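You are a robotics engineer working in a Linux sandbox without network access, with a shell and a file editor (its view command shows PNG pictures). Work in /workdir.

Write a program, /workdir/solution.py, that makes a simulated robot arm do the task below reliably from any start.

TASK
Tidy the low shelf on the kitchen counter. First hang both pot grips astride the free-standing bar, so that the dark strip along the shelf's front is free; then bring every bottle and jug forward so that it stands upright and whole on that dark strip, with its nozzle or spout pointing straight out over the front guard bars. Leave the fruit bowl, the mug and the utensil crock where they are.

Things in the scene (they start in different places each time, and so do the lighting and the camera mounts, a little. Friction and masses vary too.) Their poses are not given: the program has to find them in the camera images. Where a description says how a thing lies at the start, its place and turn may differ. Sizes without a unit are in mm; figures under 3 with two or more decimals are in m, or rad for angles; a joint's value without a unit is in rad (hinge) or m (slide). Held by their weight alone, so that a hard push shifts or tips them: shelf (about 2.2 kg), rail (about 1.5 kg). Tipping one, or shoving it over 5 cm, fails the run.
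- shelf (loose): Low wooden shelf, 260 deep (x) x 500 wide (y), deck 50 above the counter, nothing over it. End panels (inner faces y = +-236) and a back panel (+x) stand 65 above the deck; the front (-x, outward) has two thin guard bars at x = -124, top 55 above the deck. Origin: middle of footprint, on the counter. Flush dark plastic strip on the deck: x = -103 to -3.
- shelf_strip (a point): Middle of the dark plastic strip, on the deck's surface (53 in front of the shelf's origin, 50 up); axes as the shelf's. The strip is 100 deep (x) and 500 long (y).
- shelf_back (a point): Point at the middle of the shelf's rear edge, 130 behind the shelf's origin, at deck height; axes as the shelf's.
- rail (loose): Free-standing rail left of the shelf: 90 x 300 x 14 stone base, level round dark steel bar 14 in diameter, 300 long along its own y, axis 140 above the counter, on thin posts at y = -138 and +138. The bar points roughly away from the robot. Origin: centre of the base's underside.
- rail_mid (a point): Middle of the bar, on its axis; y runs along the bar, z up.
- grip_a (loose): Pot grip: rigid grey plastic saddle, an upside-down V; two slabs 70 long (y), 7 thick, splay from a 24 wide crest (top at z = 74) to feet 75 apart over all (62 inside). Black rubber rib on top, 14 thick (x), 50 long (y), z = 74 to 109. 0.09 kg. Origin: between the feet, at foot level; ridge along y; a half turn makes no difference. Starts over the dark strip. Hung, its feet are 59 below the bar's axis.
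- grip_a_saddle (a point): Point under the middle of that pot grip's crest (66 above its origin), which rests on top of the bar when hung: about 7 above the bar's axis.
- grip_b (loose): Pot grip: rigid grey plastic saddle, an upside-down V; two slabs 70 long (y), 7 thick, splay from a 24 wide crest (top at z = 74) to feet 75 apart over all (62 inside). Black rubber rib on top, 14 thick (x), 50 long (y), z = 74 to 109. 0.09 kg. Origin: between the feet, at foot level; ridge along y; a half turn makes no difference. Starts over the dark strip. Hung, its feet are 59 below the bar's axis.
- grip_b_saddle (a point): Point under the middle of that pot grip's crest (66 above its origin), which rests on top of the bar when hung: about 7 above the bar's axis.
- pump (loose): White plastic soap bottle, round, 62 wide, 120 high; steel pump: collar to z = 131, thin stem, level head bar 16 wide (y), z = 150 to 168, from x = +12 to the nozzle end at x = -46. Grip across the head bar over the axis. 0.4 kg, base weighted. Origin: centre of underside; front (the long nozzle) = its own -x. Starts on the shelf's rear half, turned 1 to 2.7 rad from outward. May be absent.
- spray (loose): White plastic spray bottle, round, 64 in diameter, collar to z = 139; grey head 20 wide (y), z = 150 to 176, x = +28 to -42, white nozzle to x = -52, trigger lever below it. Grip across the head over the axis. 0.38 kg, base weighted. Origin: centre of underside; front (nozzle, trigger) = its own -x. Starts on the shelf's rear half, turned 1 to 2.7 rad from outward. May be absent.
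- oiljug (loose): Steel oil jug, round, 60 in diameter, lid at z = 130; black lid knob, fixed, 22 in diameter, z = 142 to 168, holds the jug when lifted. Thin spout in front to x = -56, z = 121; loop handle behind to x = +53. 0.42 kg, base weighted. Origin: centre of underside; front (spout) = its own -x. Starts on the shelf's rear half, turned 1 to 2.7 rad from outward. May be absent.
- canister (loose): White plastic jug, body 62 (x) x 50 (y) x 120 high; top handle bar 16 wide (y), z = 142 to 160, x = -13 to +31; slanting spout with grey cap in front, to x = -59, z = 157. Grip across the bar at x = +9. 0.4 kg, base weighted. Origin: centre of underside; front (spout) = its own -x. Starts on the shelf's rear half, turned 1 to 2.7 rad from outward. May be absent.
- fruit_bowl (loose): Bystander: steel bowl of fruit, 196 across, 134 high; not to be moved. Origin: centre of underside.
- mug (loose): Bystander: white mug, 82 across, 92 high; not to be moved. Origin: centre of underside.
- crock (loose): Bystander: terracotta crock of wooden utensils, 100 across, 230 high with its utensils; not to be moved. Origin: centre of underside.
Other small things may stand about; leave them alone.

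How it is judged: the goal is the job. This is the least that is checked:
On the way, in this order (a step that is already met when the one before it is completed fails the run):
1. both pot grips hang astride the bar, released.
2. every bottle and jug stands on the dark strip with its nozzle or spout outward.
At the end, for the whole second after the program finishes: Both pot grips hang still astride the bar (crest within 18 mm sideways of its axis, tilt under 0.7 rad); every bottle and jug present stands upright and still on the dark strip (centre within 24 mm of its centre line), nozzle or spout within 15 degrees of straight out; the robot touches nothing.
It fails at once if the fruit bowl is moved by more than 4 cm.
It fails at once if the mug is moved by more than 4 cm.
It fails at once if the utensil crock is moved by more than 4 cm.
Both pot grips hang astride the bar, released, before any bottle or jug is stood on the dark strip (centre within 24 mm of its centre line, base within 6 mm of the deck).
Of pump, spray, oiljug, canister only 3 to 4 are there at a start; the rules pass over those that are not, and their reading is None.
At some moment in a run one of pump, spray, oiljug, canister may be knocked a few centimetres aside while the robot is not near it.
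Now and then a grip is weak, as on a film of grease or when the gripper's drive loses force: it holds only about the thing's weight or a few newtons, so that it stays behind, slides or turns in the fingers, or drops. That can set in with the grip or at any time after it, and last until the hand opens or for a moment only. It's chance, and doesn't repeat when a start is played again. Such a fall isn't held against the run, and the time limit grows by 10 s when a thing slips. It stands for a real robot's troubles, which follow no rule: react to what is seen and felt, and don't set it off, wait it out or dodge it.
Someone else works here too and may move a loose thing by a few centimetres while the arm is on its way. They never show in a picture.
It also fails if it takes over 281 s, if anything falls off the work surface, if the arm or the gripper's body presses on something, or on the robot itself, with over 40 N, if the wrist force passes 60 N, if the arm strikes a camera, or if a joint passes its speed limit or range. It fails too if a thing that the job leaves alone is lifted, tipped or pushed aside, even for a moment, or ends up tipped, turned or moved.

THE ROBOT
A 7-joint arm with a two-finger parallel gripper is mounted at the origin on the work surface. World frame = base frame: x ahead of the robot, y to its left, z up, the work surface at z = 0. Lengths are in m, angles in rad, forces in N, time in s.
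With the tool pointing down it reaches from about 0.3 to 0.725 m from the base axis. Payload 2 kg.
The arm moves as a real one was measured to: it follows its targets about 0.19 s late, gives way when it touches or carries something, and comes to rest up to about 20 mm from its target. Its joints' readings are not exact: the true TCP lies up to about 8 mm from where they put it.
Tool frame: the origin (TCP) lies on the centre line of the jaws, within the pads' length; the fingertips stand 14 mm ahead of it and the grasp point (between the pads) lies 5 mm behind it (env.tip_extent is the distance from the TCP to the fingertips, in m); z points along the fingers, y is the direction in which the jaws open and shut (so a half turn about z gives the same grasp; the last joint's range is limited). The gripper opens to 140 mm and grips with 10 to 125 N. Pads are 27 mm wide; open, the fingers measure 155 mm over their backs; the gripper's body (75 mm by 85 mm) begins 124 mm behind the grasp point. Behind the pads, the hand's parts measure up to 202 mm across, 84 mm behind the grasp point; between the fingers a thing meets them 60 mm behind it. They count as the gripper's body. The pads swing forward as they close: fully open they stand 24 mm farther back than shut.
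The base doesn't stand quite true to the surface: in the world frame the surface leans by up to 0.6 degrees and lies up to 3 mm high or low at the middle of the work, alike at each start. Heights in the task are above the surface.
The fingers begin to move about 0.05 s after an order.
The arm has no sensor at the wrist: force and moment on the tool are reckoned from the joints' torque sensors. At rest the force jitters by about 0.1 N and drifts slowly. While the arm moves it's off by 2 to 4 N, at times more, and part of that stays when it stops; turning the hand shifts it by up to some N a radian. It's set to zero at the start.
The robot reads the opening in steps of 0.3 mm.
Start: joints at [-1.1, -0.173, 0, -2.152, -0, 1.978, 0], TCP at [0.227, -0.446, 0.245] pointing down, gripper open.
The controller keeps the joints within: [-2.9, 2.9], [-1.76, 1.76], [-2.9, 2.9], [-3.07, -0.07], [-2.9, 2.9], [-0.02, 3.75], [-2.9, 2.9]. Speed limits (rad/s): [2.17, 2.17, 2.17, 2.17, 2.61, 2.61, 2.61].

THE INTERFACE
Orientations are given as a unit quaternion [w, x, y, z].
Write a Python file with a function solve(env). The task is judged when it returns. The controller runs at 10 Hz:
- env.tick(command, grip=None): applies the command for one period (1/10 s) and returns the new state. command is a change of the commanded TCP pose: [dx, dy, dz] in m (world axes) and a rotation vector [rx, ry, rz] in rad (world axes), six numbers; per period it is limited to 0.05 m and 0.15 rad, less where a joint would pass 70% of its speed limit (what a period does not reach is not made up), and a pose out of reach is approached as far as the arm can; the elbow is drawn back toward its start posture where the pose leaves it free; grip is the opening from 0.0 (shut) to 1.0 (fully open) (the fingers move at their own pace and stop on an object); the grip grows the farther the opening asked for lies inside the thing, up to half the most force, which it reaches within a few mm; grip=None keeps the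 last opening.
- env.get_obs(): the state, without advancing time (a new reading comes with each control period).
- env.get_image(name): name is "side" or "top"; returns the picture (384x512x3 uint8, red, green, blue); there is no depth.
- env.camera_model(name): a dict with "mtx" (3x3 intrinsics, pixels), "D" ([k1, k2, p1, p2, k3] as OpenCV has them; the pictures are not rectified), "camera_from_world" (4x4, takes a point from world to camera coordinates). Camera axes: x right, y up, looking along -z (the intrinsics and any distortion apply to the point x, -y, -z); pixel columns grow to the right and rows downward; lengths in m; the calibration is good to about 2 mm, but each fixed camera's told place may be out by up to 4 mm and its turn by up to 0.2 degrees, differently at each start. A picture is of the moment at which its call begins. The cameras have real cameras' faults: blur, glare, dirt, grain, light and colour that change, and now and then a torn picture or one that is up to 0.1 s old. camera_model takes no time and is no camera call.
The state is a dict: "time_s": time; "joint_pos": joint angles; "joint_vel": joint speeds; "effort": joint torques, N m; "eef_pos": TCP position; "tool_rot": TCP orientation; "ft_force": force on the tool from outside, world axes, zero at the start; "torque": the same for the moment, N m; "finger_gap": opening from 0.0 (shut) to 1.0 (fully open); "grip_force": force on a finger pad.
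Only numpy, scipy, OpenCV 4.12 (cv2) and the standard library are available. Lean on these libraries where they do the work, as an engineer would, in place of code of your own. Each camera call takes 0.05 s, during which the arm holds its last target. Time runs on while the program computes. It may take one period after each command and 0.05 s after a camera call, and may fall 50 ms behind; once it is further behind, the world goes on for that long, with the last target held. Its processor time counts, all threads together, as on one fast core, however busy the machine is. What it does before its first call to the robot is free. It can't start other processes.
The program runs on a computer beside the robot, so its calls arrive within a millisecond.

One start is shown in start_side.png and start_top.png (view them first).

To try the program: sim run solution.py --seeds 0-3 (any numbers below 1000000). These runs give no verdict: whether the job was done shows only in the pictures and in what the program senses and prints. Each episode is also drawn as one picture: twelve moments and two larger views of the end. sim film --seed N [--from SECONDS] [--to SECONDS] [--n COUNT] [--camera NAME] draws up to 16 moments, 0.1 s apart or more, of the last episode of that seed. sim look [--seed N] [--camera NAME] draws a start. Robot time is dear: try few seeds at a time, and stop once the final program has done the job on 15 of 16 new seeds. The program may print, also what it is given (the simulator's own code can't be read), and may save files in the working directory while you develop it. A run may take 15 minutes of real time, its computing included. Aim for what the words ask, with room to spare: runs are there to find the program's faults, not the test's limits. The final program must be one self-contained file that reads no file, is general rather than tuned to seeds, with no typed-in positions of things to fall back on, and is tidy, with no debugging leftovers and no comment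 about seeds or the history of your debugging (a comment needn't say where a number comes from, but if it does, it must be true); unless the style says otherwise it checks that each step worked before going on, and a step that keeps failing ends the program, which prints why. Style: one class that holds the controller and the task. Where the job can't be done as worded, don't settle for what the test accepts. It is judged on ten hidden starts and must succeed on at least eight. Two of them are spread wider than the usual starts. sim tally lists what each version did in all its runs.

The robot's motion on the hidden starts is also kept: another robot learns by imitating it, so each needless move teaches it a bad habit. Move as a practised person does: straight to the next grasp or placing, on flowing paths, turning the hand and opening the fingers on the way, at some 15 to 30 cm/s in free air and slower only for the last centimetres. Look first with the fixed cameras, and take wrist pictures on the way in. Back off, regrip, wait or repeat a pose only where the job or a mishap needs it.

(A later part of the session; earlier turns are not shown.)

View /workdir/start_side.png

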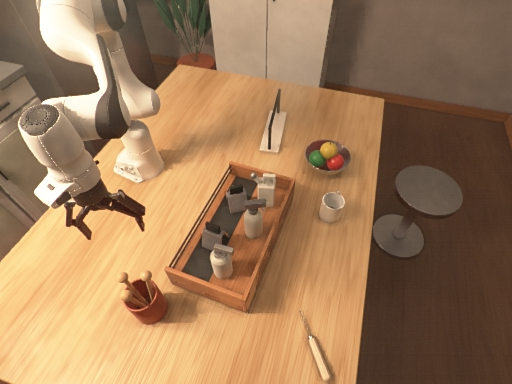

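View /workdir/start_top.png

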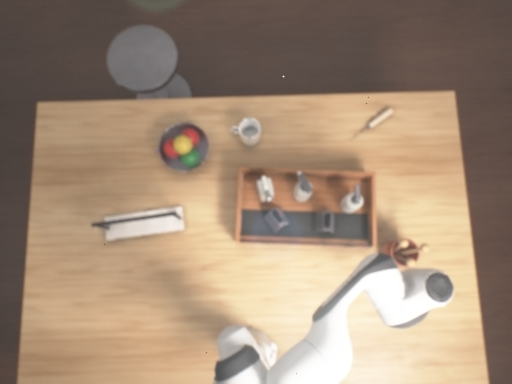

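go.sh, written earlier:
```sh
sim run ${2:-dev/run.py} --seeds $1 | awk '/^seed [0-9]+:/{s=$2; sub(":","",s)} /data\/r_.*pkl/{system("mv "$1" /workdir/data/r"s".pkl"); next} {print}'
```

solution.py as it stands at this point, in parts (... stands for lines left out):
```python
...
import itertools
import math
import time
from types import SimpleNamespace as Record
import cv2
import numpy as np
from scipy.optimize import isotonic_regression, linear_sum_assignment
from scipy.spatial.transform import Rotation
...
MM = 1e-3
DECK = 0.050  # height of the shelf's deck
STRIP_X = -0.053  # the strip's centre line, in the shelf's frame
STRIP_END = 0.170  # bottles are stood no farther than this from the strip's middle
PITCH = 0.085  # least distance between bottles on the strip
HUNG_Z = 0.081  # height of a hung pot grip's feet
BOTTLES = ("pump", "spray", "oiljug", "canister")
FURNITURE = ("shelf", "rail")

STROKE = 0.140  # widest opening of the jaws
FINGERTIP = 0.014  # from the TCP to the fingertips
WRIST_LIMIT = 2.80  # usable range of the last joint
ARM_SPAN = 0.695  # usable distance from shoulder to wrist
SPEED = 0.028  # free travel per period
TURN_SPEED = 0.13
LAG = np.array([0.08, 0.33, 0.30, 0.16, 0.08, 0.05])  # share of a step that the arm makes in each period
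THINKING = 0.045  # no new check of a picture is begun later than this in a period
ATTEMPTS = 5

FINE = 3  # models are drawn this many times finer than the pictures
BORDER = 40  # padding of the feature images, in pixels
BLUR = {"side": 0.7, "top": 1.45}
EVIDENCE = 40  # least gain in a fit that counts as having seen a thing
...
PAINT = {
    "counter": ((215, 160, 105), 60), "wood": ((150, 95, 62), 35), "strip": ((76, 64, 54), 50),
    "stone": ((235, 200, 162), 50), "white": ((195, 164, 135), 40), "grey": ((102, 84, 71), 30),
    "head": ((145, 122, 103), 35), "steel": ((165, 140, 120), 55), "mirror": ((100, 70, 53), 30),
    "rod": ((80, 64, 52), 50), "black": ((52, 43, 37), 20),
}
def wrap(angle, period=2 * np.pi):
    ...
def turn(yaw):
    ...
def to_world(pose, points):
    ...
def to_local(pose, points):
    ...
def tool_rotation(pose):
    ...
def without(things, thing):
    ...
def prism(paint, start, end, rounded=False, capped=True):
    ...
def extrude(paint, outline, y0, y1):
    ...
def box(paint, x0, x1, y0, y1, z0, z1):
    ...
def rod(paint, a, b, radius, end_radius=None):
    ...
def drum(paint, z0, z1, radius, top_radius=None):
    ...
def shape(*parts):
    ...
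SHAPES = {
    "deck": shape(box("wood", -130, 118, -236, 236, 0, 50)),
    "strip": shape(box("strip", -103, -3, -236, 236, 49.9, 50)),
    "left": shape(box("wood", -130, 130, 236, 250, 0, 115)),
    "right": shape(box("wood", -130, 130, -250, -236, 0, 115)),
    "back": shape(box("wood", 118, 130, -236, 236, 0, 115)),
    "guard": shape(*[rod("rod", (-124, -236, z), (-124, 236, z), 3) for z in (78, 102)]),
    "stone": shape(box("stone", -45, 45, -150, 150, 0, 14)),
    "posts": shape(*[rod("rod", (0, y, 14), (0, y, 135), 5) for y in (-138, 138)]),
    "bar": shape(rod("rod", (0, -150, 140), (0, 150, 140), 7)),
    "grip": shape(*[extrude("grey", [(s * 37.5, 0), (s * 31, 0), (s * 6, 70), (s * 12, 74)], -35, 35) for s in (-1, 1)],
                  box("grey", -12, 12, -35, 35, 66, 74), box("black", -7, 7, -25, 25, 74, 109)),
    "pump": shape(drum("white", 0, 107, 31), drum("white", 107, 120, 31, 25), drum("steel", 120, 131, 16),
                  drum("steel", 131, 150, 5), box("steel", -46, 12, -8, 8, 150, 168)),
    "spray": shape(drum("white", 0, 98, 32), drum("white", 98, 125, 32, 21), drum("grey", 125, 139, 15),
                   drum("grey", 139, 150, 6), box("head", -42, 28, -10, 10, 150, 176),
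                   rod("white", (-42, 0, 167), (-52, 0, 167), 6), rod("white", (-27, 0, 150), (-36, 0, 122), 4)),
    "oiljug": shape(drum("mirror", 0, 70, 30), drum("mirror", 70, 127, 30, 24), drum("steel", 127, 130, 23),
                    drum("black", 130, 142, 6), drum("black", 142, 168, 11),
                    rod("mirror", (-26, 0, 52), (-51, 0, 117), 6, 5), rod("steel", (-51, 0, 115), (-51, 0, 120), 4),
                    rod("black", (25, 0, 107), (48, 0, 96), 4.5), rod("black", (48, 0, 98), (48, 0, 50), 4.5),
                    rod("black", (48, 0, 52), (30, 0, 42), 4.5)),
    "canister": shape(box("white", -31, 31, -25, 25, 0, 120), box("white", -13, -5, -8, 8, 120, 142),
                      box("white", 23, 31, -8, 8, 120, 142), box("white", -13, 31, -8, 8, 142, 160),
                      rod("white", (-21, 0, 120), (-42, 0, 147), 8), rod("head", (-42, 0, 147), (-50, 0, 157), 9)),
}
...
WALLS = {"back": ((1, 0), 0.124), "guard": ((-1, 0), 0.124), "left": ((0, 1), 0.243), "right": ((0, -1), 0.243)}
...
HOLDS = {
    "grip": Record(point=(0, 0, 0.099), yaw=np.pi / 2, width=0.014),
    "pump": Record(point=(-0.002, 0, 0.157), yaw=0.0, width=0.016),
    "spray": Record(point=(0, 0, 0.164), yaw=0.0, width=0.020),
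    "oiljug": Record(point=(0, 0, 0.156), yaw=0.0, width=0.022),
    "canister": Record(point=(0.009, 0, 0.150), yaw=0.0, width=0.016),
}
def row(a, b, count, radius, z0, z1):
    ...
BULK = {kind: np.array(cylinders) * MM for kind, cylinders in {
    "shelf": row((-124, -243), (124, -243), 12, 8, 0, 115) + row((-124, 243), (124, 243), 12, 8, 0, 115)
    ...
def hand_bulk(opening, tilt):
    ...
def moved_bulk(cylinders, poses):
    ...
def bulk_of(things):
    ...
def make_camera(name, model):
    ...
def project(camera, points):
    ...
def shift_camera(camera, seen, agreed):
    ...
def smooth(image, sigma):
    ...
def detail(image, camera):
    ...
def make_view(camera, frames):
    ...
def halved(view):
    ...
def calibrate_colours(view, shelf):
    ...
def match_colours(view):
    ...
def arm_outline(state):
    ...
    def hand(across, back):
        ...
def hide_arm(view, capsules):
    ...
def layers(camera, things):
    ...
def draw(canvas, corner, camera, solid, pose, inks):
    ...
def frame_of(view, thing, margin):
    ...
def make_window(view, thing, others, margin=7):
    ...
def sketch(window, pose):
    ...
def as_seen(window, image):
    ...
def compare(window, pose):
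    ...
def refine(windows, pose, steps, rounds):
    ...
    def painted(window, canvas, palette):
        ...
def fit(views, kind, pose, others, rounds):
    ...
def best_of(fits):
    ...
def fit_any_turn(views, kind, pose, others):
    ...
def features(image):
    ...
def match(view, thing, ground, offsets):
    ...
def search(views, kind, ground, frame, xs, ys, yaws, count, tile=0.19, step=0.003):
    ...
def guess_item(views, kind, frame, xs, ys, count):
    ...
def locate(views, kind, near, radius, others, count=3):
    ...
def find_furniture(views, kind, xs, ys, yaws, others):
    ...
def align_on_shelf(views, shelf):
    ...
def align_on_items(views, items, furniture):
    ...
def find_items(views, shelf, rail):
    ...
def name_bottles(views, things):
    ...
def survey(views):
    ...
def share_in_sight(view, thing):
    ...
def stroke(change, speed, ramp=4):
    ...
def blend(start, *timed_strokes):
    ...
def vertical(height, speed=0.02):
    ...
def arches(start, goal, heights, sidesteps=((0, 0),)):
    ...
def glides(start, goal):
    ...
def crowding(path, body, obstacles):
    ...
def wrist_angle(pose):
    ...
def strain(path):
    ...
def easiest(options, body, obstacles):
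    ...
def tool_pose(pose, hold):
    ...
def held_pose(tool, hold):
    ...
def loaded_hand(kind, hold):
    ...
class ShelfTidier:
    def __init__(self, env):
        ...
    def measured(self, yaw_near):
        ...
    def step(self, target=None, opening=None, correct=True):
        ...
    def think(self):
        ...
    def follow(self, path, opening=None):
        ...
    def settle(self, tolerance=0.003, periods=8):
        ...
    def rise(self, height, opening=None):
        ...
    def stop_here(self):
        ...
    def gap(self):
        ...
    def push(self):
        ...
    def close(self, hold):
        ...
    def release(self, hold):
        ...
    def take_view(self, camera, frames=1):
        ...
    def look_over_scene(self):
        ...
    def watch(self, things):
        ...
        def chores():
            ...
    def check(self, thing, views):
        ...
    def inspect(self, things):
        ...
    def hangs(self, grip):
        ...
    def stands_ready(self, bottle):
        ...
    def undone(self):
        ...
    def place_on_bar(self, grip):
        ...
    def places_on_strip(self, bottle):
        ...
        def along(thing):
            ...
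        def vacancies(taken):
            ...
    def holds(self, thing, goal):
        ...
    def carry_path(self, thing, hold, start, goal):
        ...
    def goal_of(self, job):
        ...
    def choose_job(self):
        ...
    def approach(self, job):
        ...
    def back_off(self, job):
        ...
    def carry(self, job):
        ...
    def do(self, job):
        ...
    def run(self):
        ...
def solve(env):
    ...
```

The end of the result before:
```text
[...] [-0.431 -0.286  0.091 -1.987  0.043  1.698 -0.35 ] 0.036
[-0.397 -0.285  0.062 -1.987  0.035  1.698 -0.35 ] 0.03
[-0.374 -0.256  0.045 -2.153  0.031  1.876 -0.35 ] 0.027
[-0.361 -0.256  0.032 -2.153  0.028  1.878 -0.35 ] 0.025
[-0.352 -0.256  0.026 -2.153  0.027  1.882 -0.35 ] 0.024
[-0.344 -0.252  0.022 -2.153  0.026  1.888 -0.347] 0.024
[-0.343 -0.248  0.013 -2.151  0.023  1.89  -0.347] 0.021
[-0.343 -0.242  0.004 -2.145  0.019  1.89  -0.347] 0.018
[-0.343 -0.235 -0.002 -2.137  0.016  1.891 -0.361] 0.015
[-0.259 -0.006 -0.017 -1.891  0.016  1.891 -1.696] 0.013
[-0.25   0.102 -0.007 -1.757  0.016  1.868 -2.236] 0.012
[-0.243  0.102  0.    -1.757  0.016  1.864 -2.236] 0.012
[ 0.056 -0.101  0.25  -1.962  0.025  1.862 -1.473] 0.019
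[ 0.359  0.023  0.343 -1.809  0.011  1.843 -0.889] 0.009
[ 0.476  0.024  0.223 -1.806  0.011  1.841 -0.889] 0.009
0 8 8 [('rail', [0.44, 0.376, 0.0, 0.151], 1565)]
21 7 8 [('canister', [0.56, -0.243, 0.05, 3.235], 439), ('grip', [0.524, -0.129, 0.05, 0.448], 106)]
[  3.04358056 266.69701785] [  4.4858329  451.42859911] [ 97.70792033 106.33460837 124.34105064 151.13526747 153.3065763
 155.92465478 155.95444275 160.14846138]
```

```bash
cd /workdir; sed -i 's/LAG = np.array(\[0.08, 0.33, 0.30, 0.16, 0.08, 0.05\])/LAG = np.array([0.02, 0.27, 0.45, 0.20, 0.06])/' solution.py; time bash dev/go.sh 0-1
```

```text
seed 0: ran (51.2 s, 6.0 s of it while the program computed)
  peaks (forces smoothed over 0.04 s; joint_speed as a share of its limit): {'wrist_N': 9.19, 'joint_speed': 0.49}; upsets: ['pump knocked at 49.5 s']
  printed:
    0.0 JOB grip [ -48. -126.   50.] 57deg -> [ 0. 30. 86.] tilt 0.00 slide 0 open 54
    8.7  close True [1.6 0.5 2.3] gap 11.3 F 61
    13.1 JOB grip [-68.  40.  50.] 43deg -> [  0.  -65.8  86. ] tilt 0.00 slide 0 open 54
    15.5   check grip [ 3. 36. 81.] 1deg False -> True d [-2.   1.   0.  26.5] exp 252 [1. 1.] [232] 8ms
    16.9  close True [-1.4 -0.9 -0.9] gap 11.3 F 61
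    20.0 JOB spray [ 49. 174.  50.] -63deg -> [-53. 170.  50.] tilt 0.00 slide 0 open 60
    20.7   check grip [  0. -59.  81.] 3deg False -> True d [-5.   6.   0.  58.8] exp 247 [0.  0.7] [176] 7ms
    22.9  close True [2.1 0.8 0.4] gap 17.7 F 62
    25.6 JOB pump [62. 47. 50.] -40deg -> [-53.  49.  50.] tilt 0.00 slide 0 open 56
    26.6   check spray [-57. 174.  50.] 19deg False -> True d [  1.6   3.6   0.  323.8] exp 203 [0.  0.6] [121, 121] 20ms
    28.0  close True [-0.1  1.3 -0. ] gap 13.5 F 63
    30.2 JOB spray [-57. 174.  50.] 19deg -> [-53. 170.  50.] tilt 0.00 slide 0 open 60
    31.2   check pump [-59.  53.  50.] -2deg False -> True d [  3.3   3.    0.  -32.4] exp 403 [0. 1.] [329] 12ms
    33.3  close True [ 1.2  0.9 -0.7] gap 17.7 F 63
    35.5 JOB oiljug [  61. -165.   50.] 99deg -> [ -53.  -164.8   50. ] tilt 0.00 slide 0 open 62
    36.4   check spray [-57. 177.  50.] -2deg False -> True d [ -0.2   6.    0.  -31.4] exp 275 [0.  0.8] [264] 12ms
    39.5  close True [ 1.9 -0.8 -1.8] gap 19.0 F 62
    42.7 JOB canister [ 64. -49.  50.] 86deg -> [-53. -69.  50.] tilt 0.00 slide 0 open 56
    43.7   check oiljug [ -61. -160.   50.] -2deg False -> True d [ -6.4   6.9   0.  -37.7] exp 353 [0. 1.] [537] 12ms
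    45.2  close True [ 1.8 -2.4 -0.2] gap 13.5 F 63
    49.3   check rail [441.  374.6   0.  151.3] True -> True d [0. 0. 0. 0.] exp 1536 [1. 1.] [664, 683, 260, 693] 120ms
    49.3   check canister [-65. -61.  50.] 3deg False -> True d [-7.7  8.5  0.  54. ] exp 298 [1. 0.] [419] 8ms
    done: the pot grips hang on the bar and the bottles stand on the strip
    END oiljug [ -61. -160.   50.] -2deg | pump [-59.  53.  50.] -2deg | canister [-65. -61.  50.] 3deg | grip [  0. -59.  81.] 3deg | spray [-57. 177.  50.] -2deg | grip [ 3. 36. 81.] 1deg
    stalls [(6.1, 0.23), (14.4, 0.25), (23.4, 0.3), (28.2, 0.27), (33.5, 0.28), (36.5, 0.27)]
seed 1: ran (50.07 s, 3.52 s of it while the program computed)
  peaks (forces smoothed over 0.04 s; joint_speed as a share of its limit): {'wrist_N': 14.57, 'joint_speed': 0.64}; upsets: ['oiljug knocked at 41.4 s']
  printed:
    0.0 JOB grip [-61. -26.  50.] 2deg -> [ 0. 30. 86.] tilt 0.00 slide 0 open 54
    7.6  close True [-1.4  1.6  0.8] gap 11.3 F 61
    11.7 JOB grip [-50. 113.  50.] 60deg -> [  0.  -66.9  86. ] tilt 0.00 slide 0 open 54
    12.5   check grip [-6. 33. 81.] 7deg False -> True d [ -9.8  -0.1   0.  122.2] exp 171 [0.  0.6] [401] 8ms
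    15.3  close True [ 1.4  0.5 -1.9] gap 11.6 F 61
    18.7 JOB oiljug [ 48. 178.  50.] -25deg -> [-53. 170.  50.] tilt 0.00 slide 0 open 62
    19.4   check grip [ -6. -65.  81.] 3deg False -> True d [-6.4 -0.9  0.  60.9] exp 176 [0.  0.8] [536] 8ms
    22.0  close True [ 6.4 -1.3 -1.3] gap 19.0 F 61
    24.4 JOB spray [62. 49. 50.] 0deg -> [-53.   51.9  50. ] tilt 0.00 slide 0 open 60
    25.1   check oiljug [-58. 173.  50.] -2deg False -> True d [ -1.1   1.8   0.  -28.4] exp 185 [0.  0.9] [158] 8ms
    27.8  close True [ 4.8 -0.5 -1.2] gap 18.1 F 63
    29.9 JOB pump [ 64. -45.  50.] 9deg -> [-53.  -46.3  50. ] tilt 0.00 slide 0 open 56
    30.8   check spray [-63.  57.  50.] 1deg False -> True d [-3.3  4.1  0.  12.5] exp 295 [0.  0.8] [310] 11ms
    32.2  close True [-2.   0.5  1.1] gap 13.5 F 65
    34.2 JOB canister [  26. -172.   50.] 117deg -> [ -53. -170.   50.] tilt 0.00 slide 0 open 56
    35.2   check pump [-62. -26.  50.] -9deg False -> True d [  -2.    12.8    0.  -149.2] exp 147 [0.  0.5] [47, 53, 37, 55, 57, 49] 86ms
    37.3  close True [ 3.9 -1.2 -1.6] gap 14.1 F 62
    41.3   check rail [367.1 308.6   0.  -55.8] True -> True d [0. 0. 0. 0.] exp 1203 [0. 1.] [288, 332, 174, 342] 59ms
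    41.3   check canister [ -67. -157.   50.] 3deg False -> True d [-13.1   9.5   0.   60.3] exp 408 [1. 0.] [163, 217] 16ms
    41.3   check grip [ 1. 28. 81.] -2deg True -> True d [   6.6   -4.8    0.  -152.3] exp 164 [0. 1.] [101, 249] 8ms
    41.3   check grip [  1. -67.  81.] -1deg True -> True d [  6.1  -2.6   0.  -77.6] exp 99 [0. 1.] [66, 162] 4ms
    41.3   check oiljug [-78. 205.  50.] -8deg True -> True d [ -24.3   28.8    0.  6179.2] exp 120 [0.1 1. ] [-7, 1, -1, 110, 126, 125, 3, 135, 136, 129] 99ms
    41.3 JOB oiljug [-78. 205.  50.] -8deg -> [-53. 170.  50.] tilt 0.00 slide 0 open 62
    42.7   check rail [367.1 308.6   0.  -55.8] True -> True d [0. 0. 0. 0.] exp 1165 [1.  0.3] [468, 508, 255, 510] 56ms
    45.3  close True [ 0.8 -1.1  1.8] gap 19.0 F 61
    48.4   check oiljug [-56. 173.  50.] -4deg False -> True d [ -4.2   2.4   0.  -75. ] exp 214 [1. 0.] [176] 12ms
    done: the pot grips hang on the bar and the bottles stand on the strip
    END canister [ -67. -157.   50.] 3deg | spray [-63.  57.  50.] 1deg | grip [ 1. 28. 81.] -2deg | grip [  1. -67.  81.] -1deg | oiljug [-56. 173.  50.] -4deg | pump [-62. -26.  50.] -9deg
    stalls [(41.3, 0.58)]
seed 0 drawn, picture: /workdir/pics/film_79_0.png
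seed 1 drawn, picture: /workdir/pics/film_79_1.png
2 run

real	1m9.793s
user	0m0.025s
sys	0m0.025s
```

View /workdir/pics/film_79_0.png

View /workdir/pics/film_79_1.png

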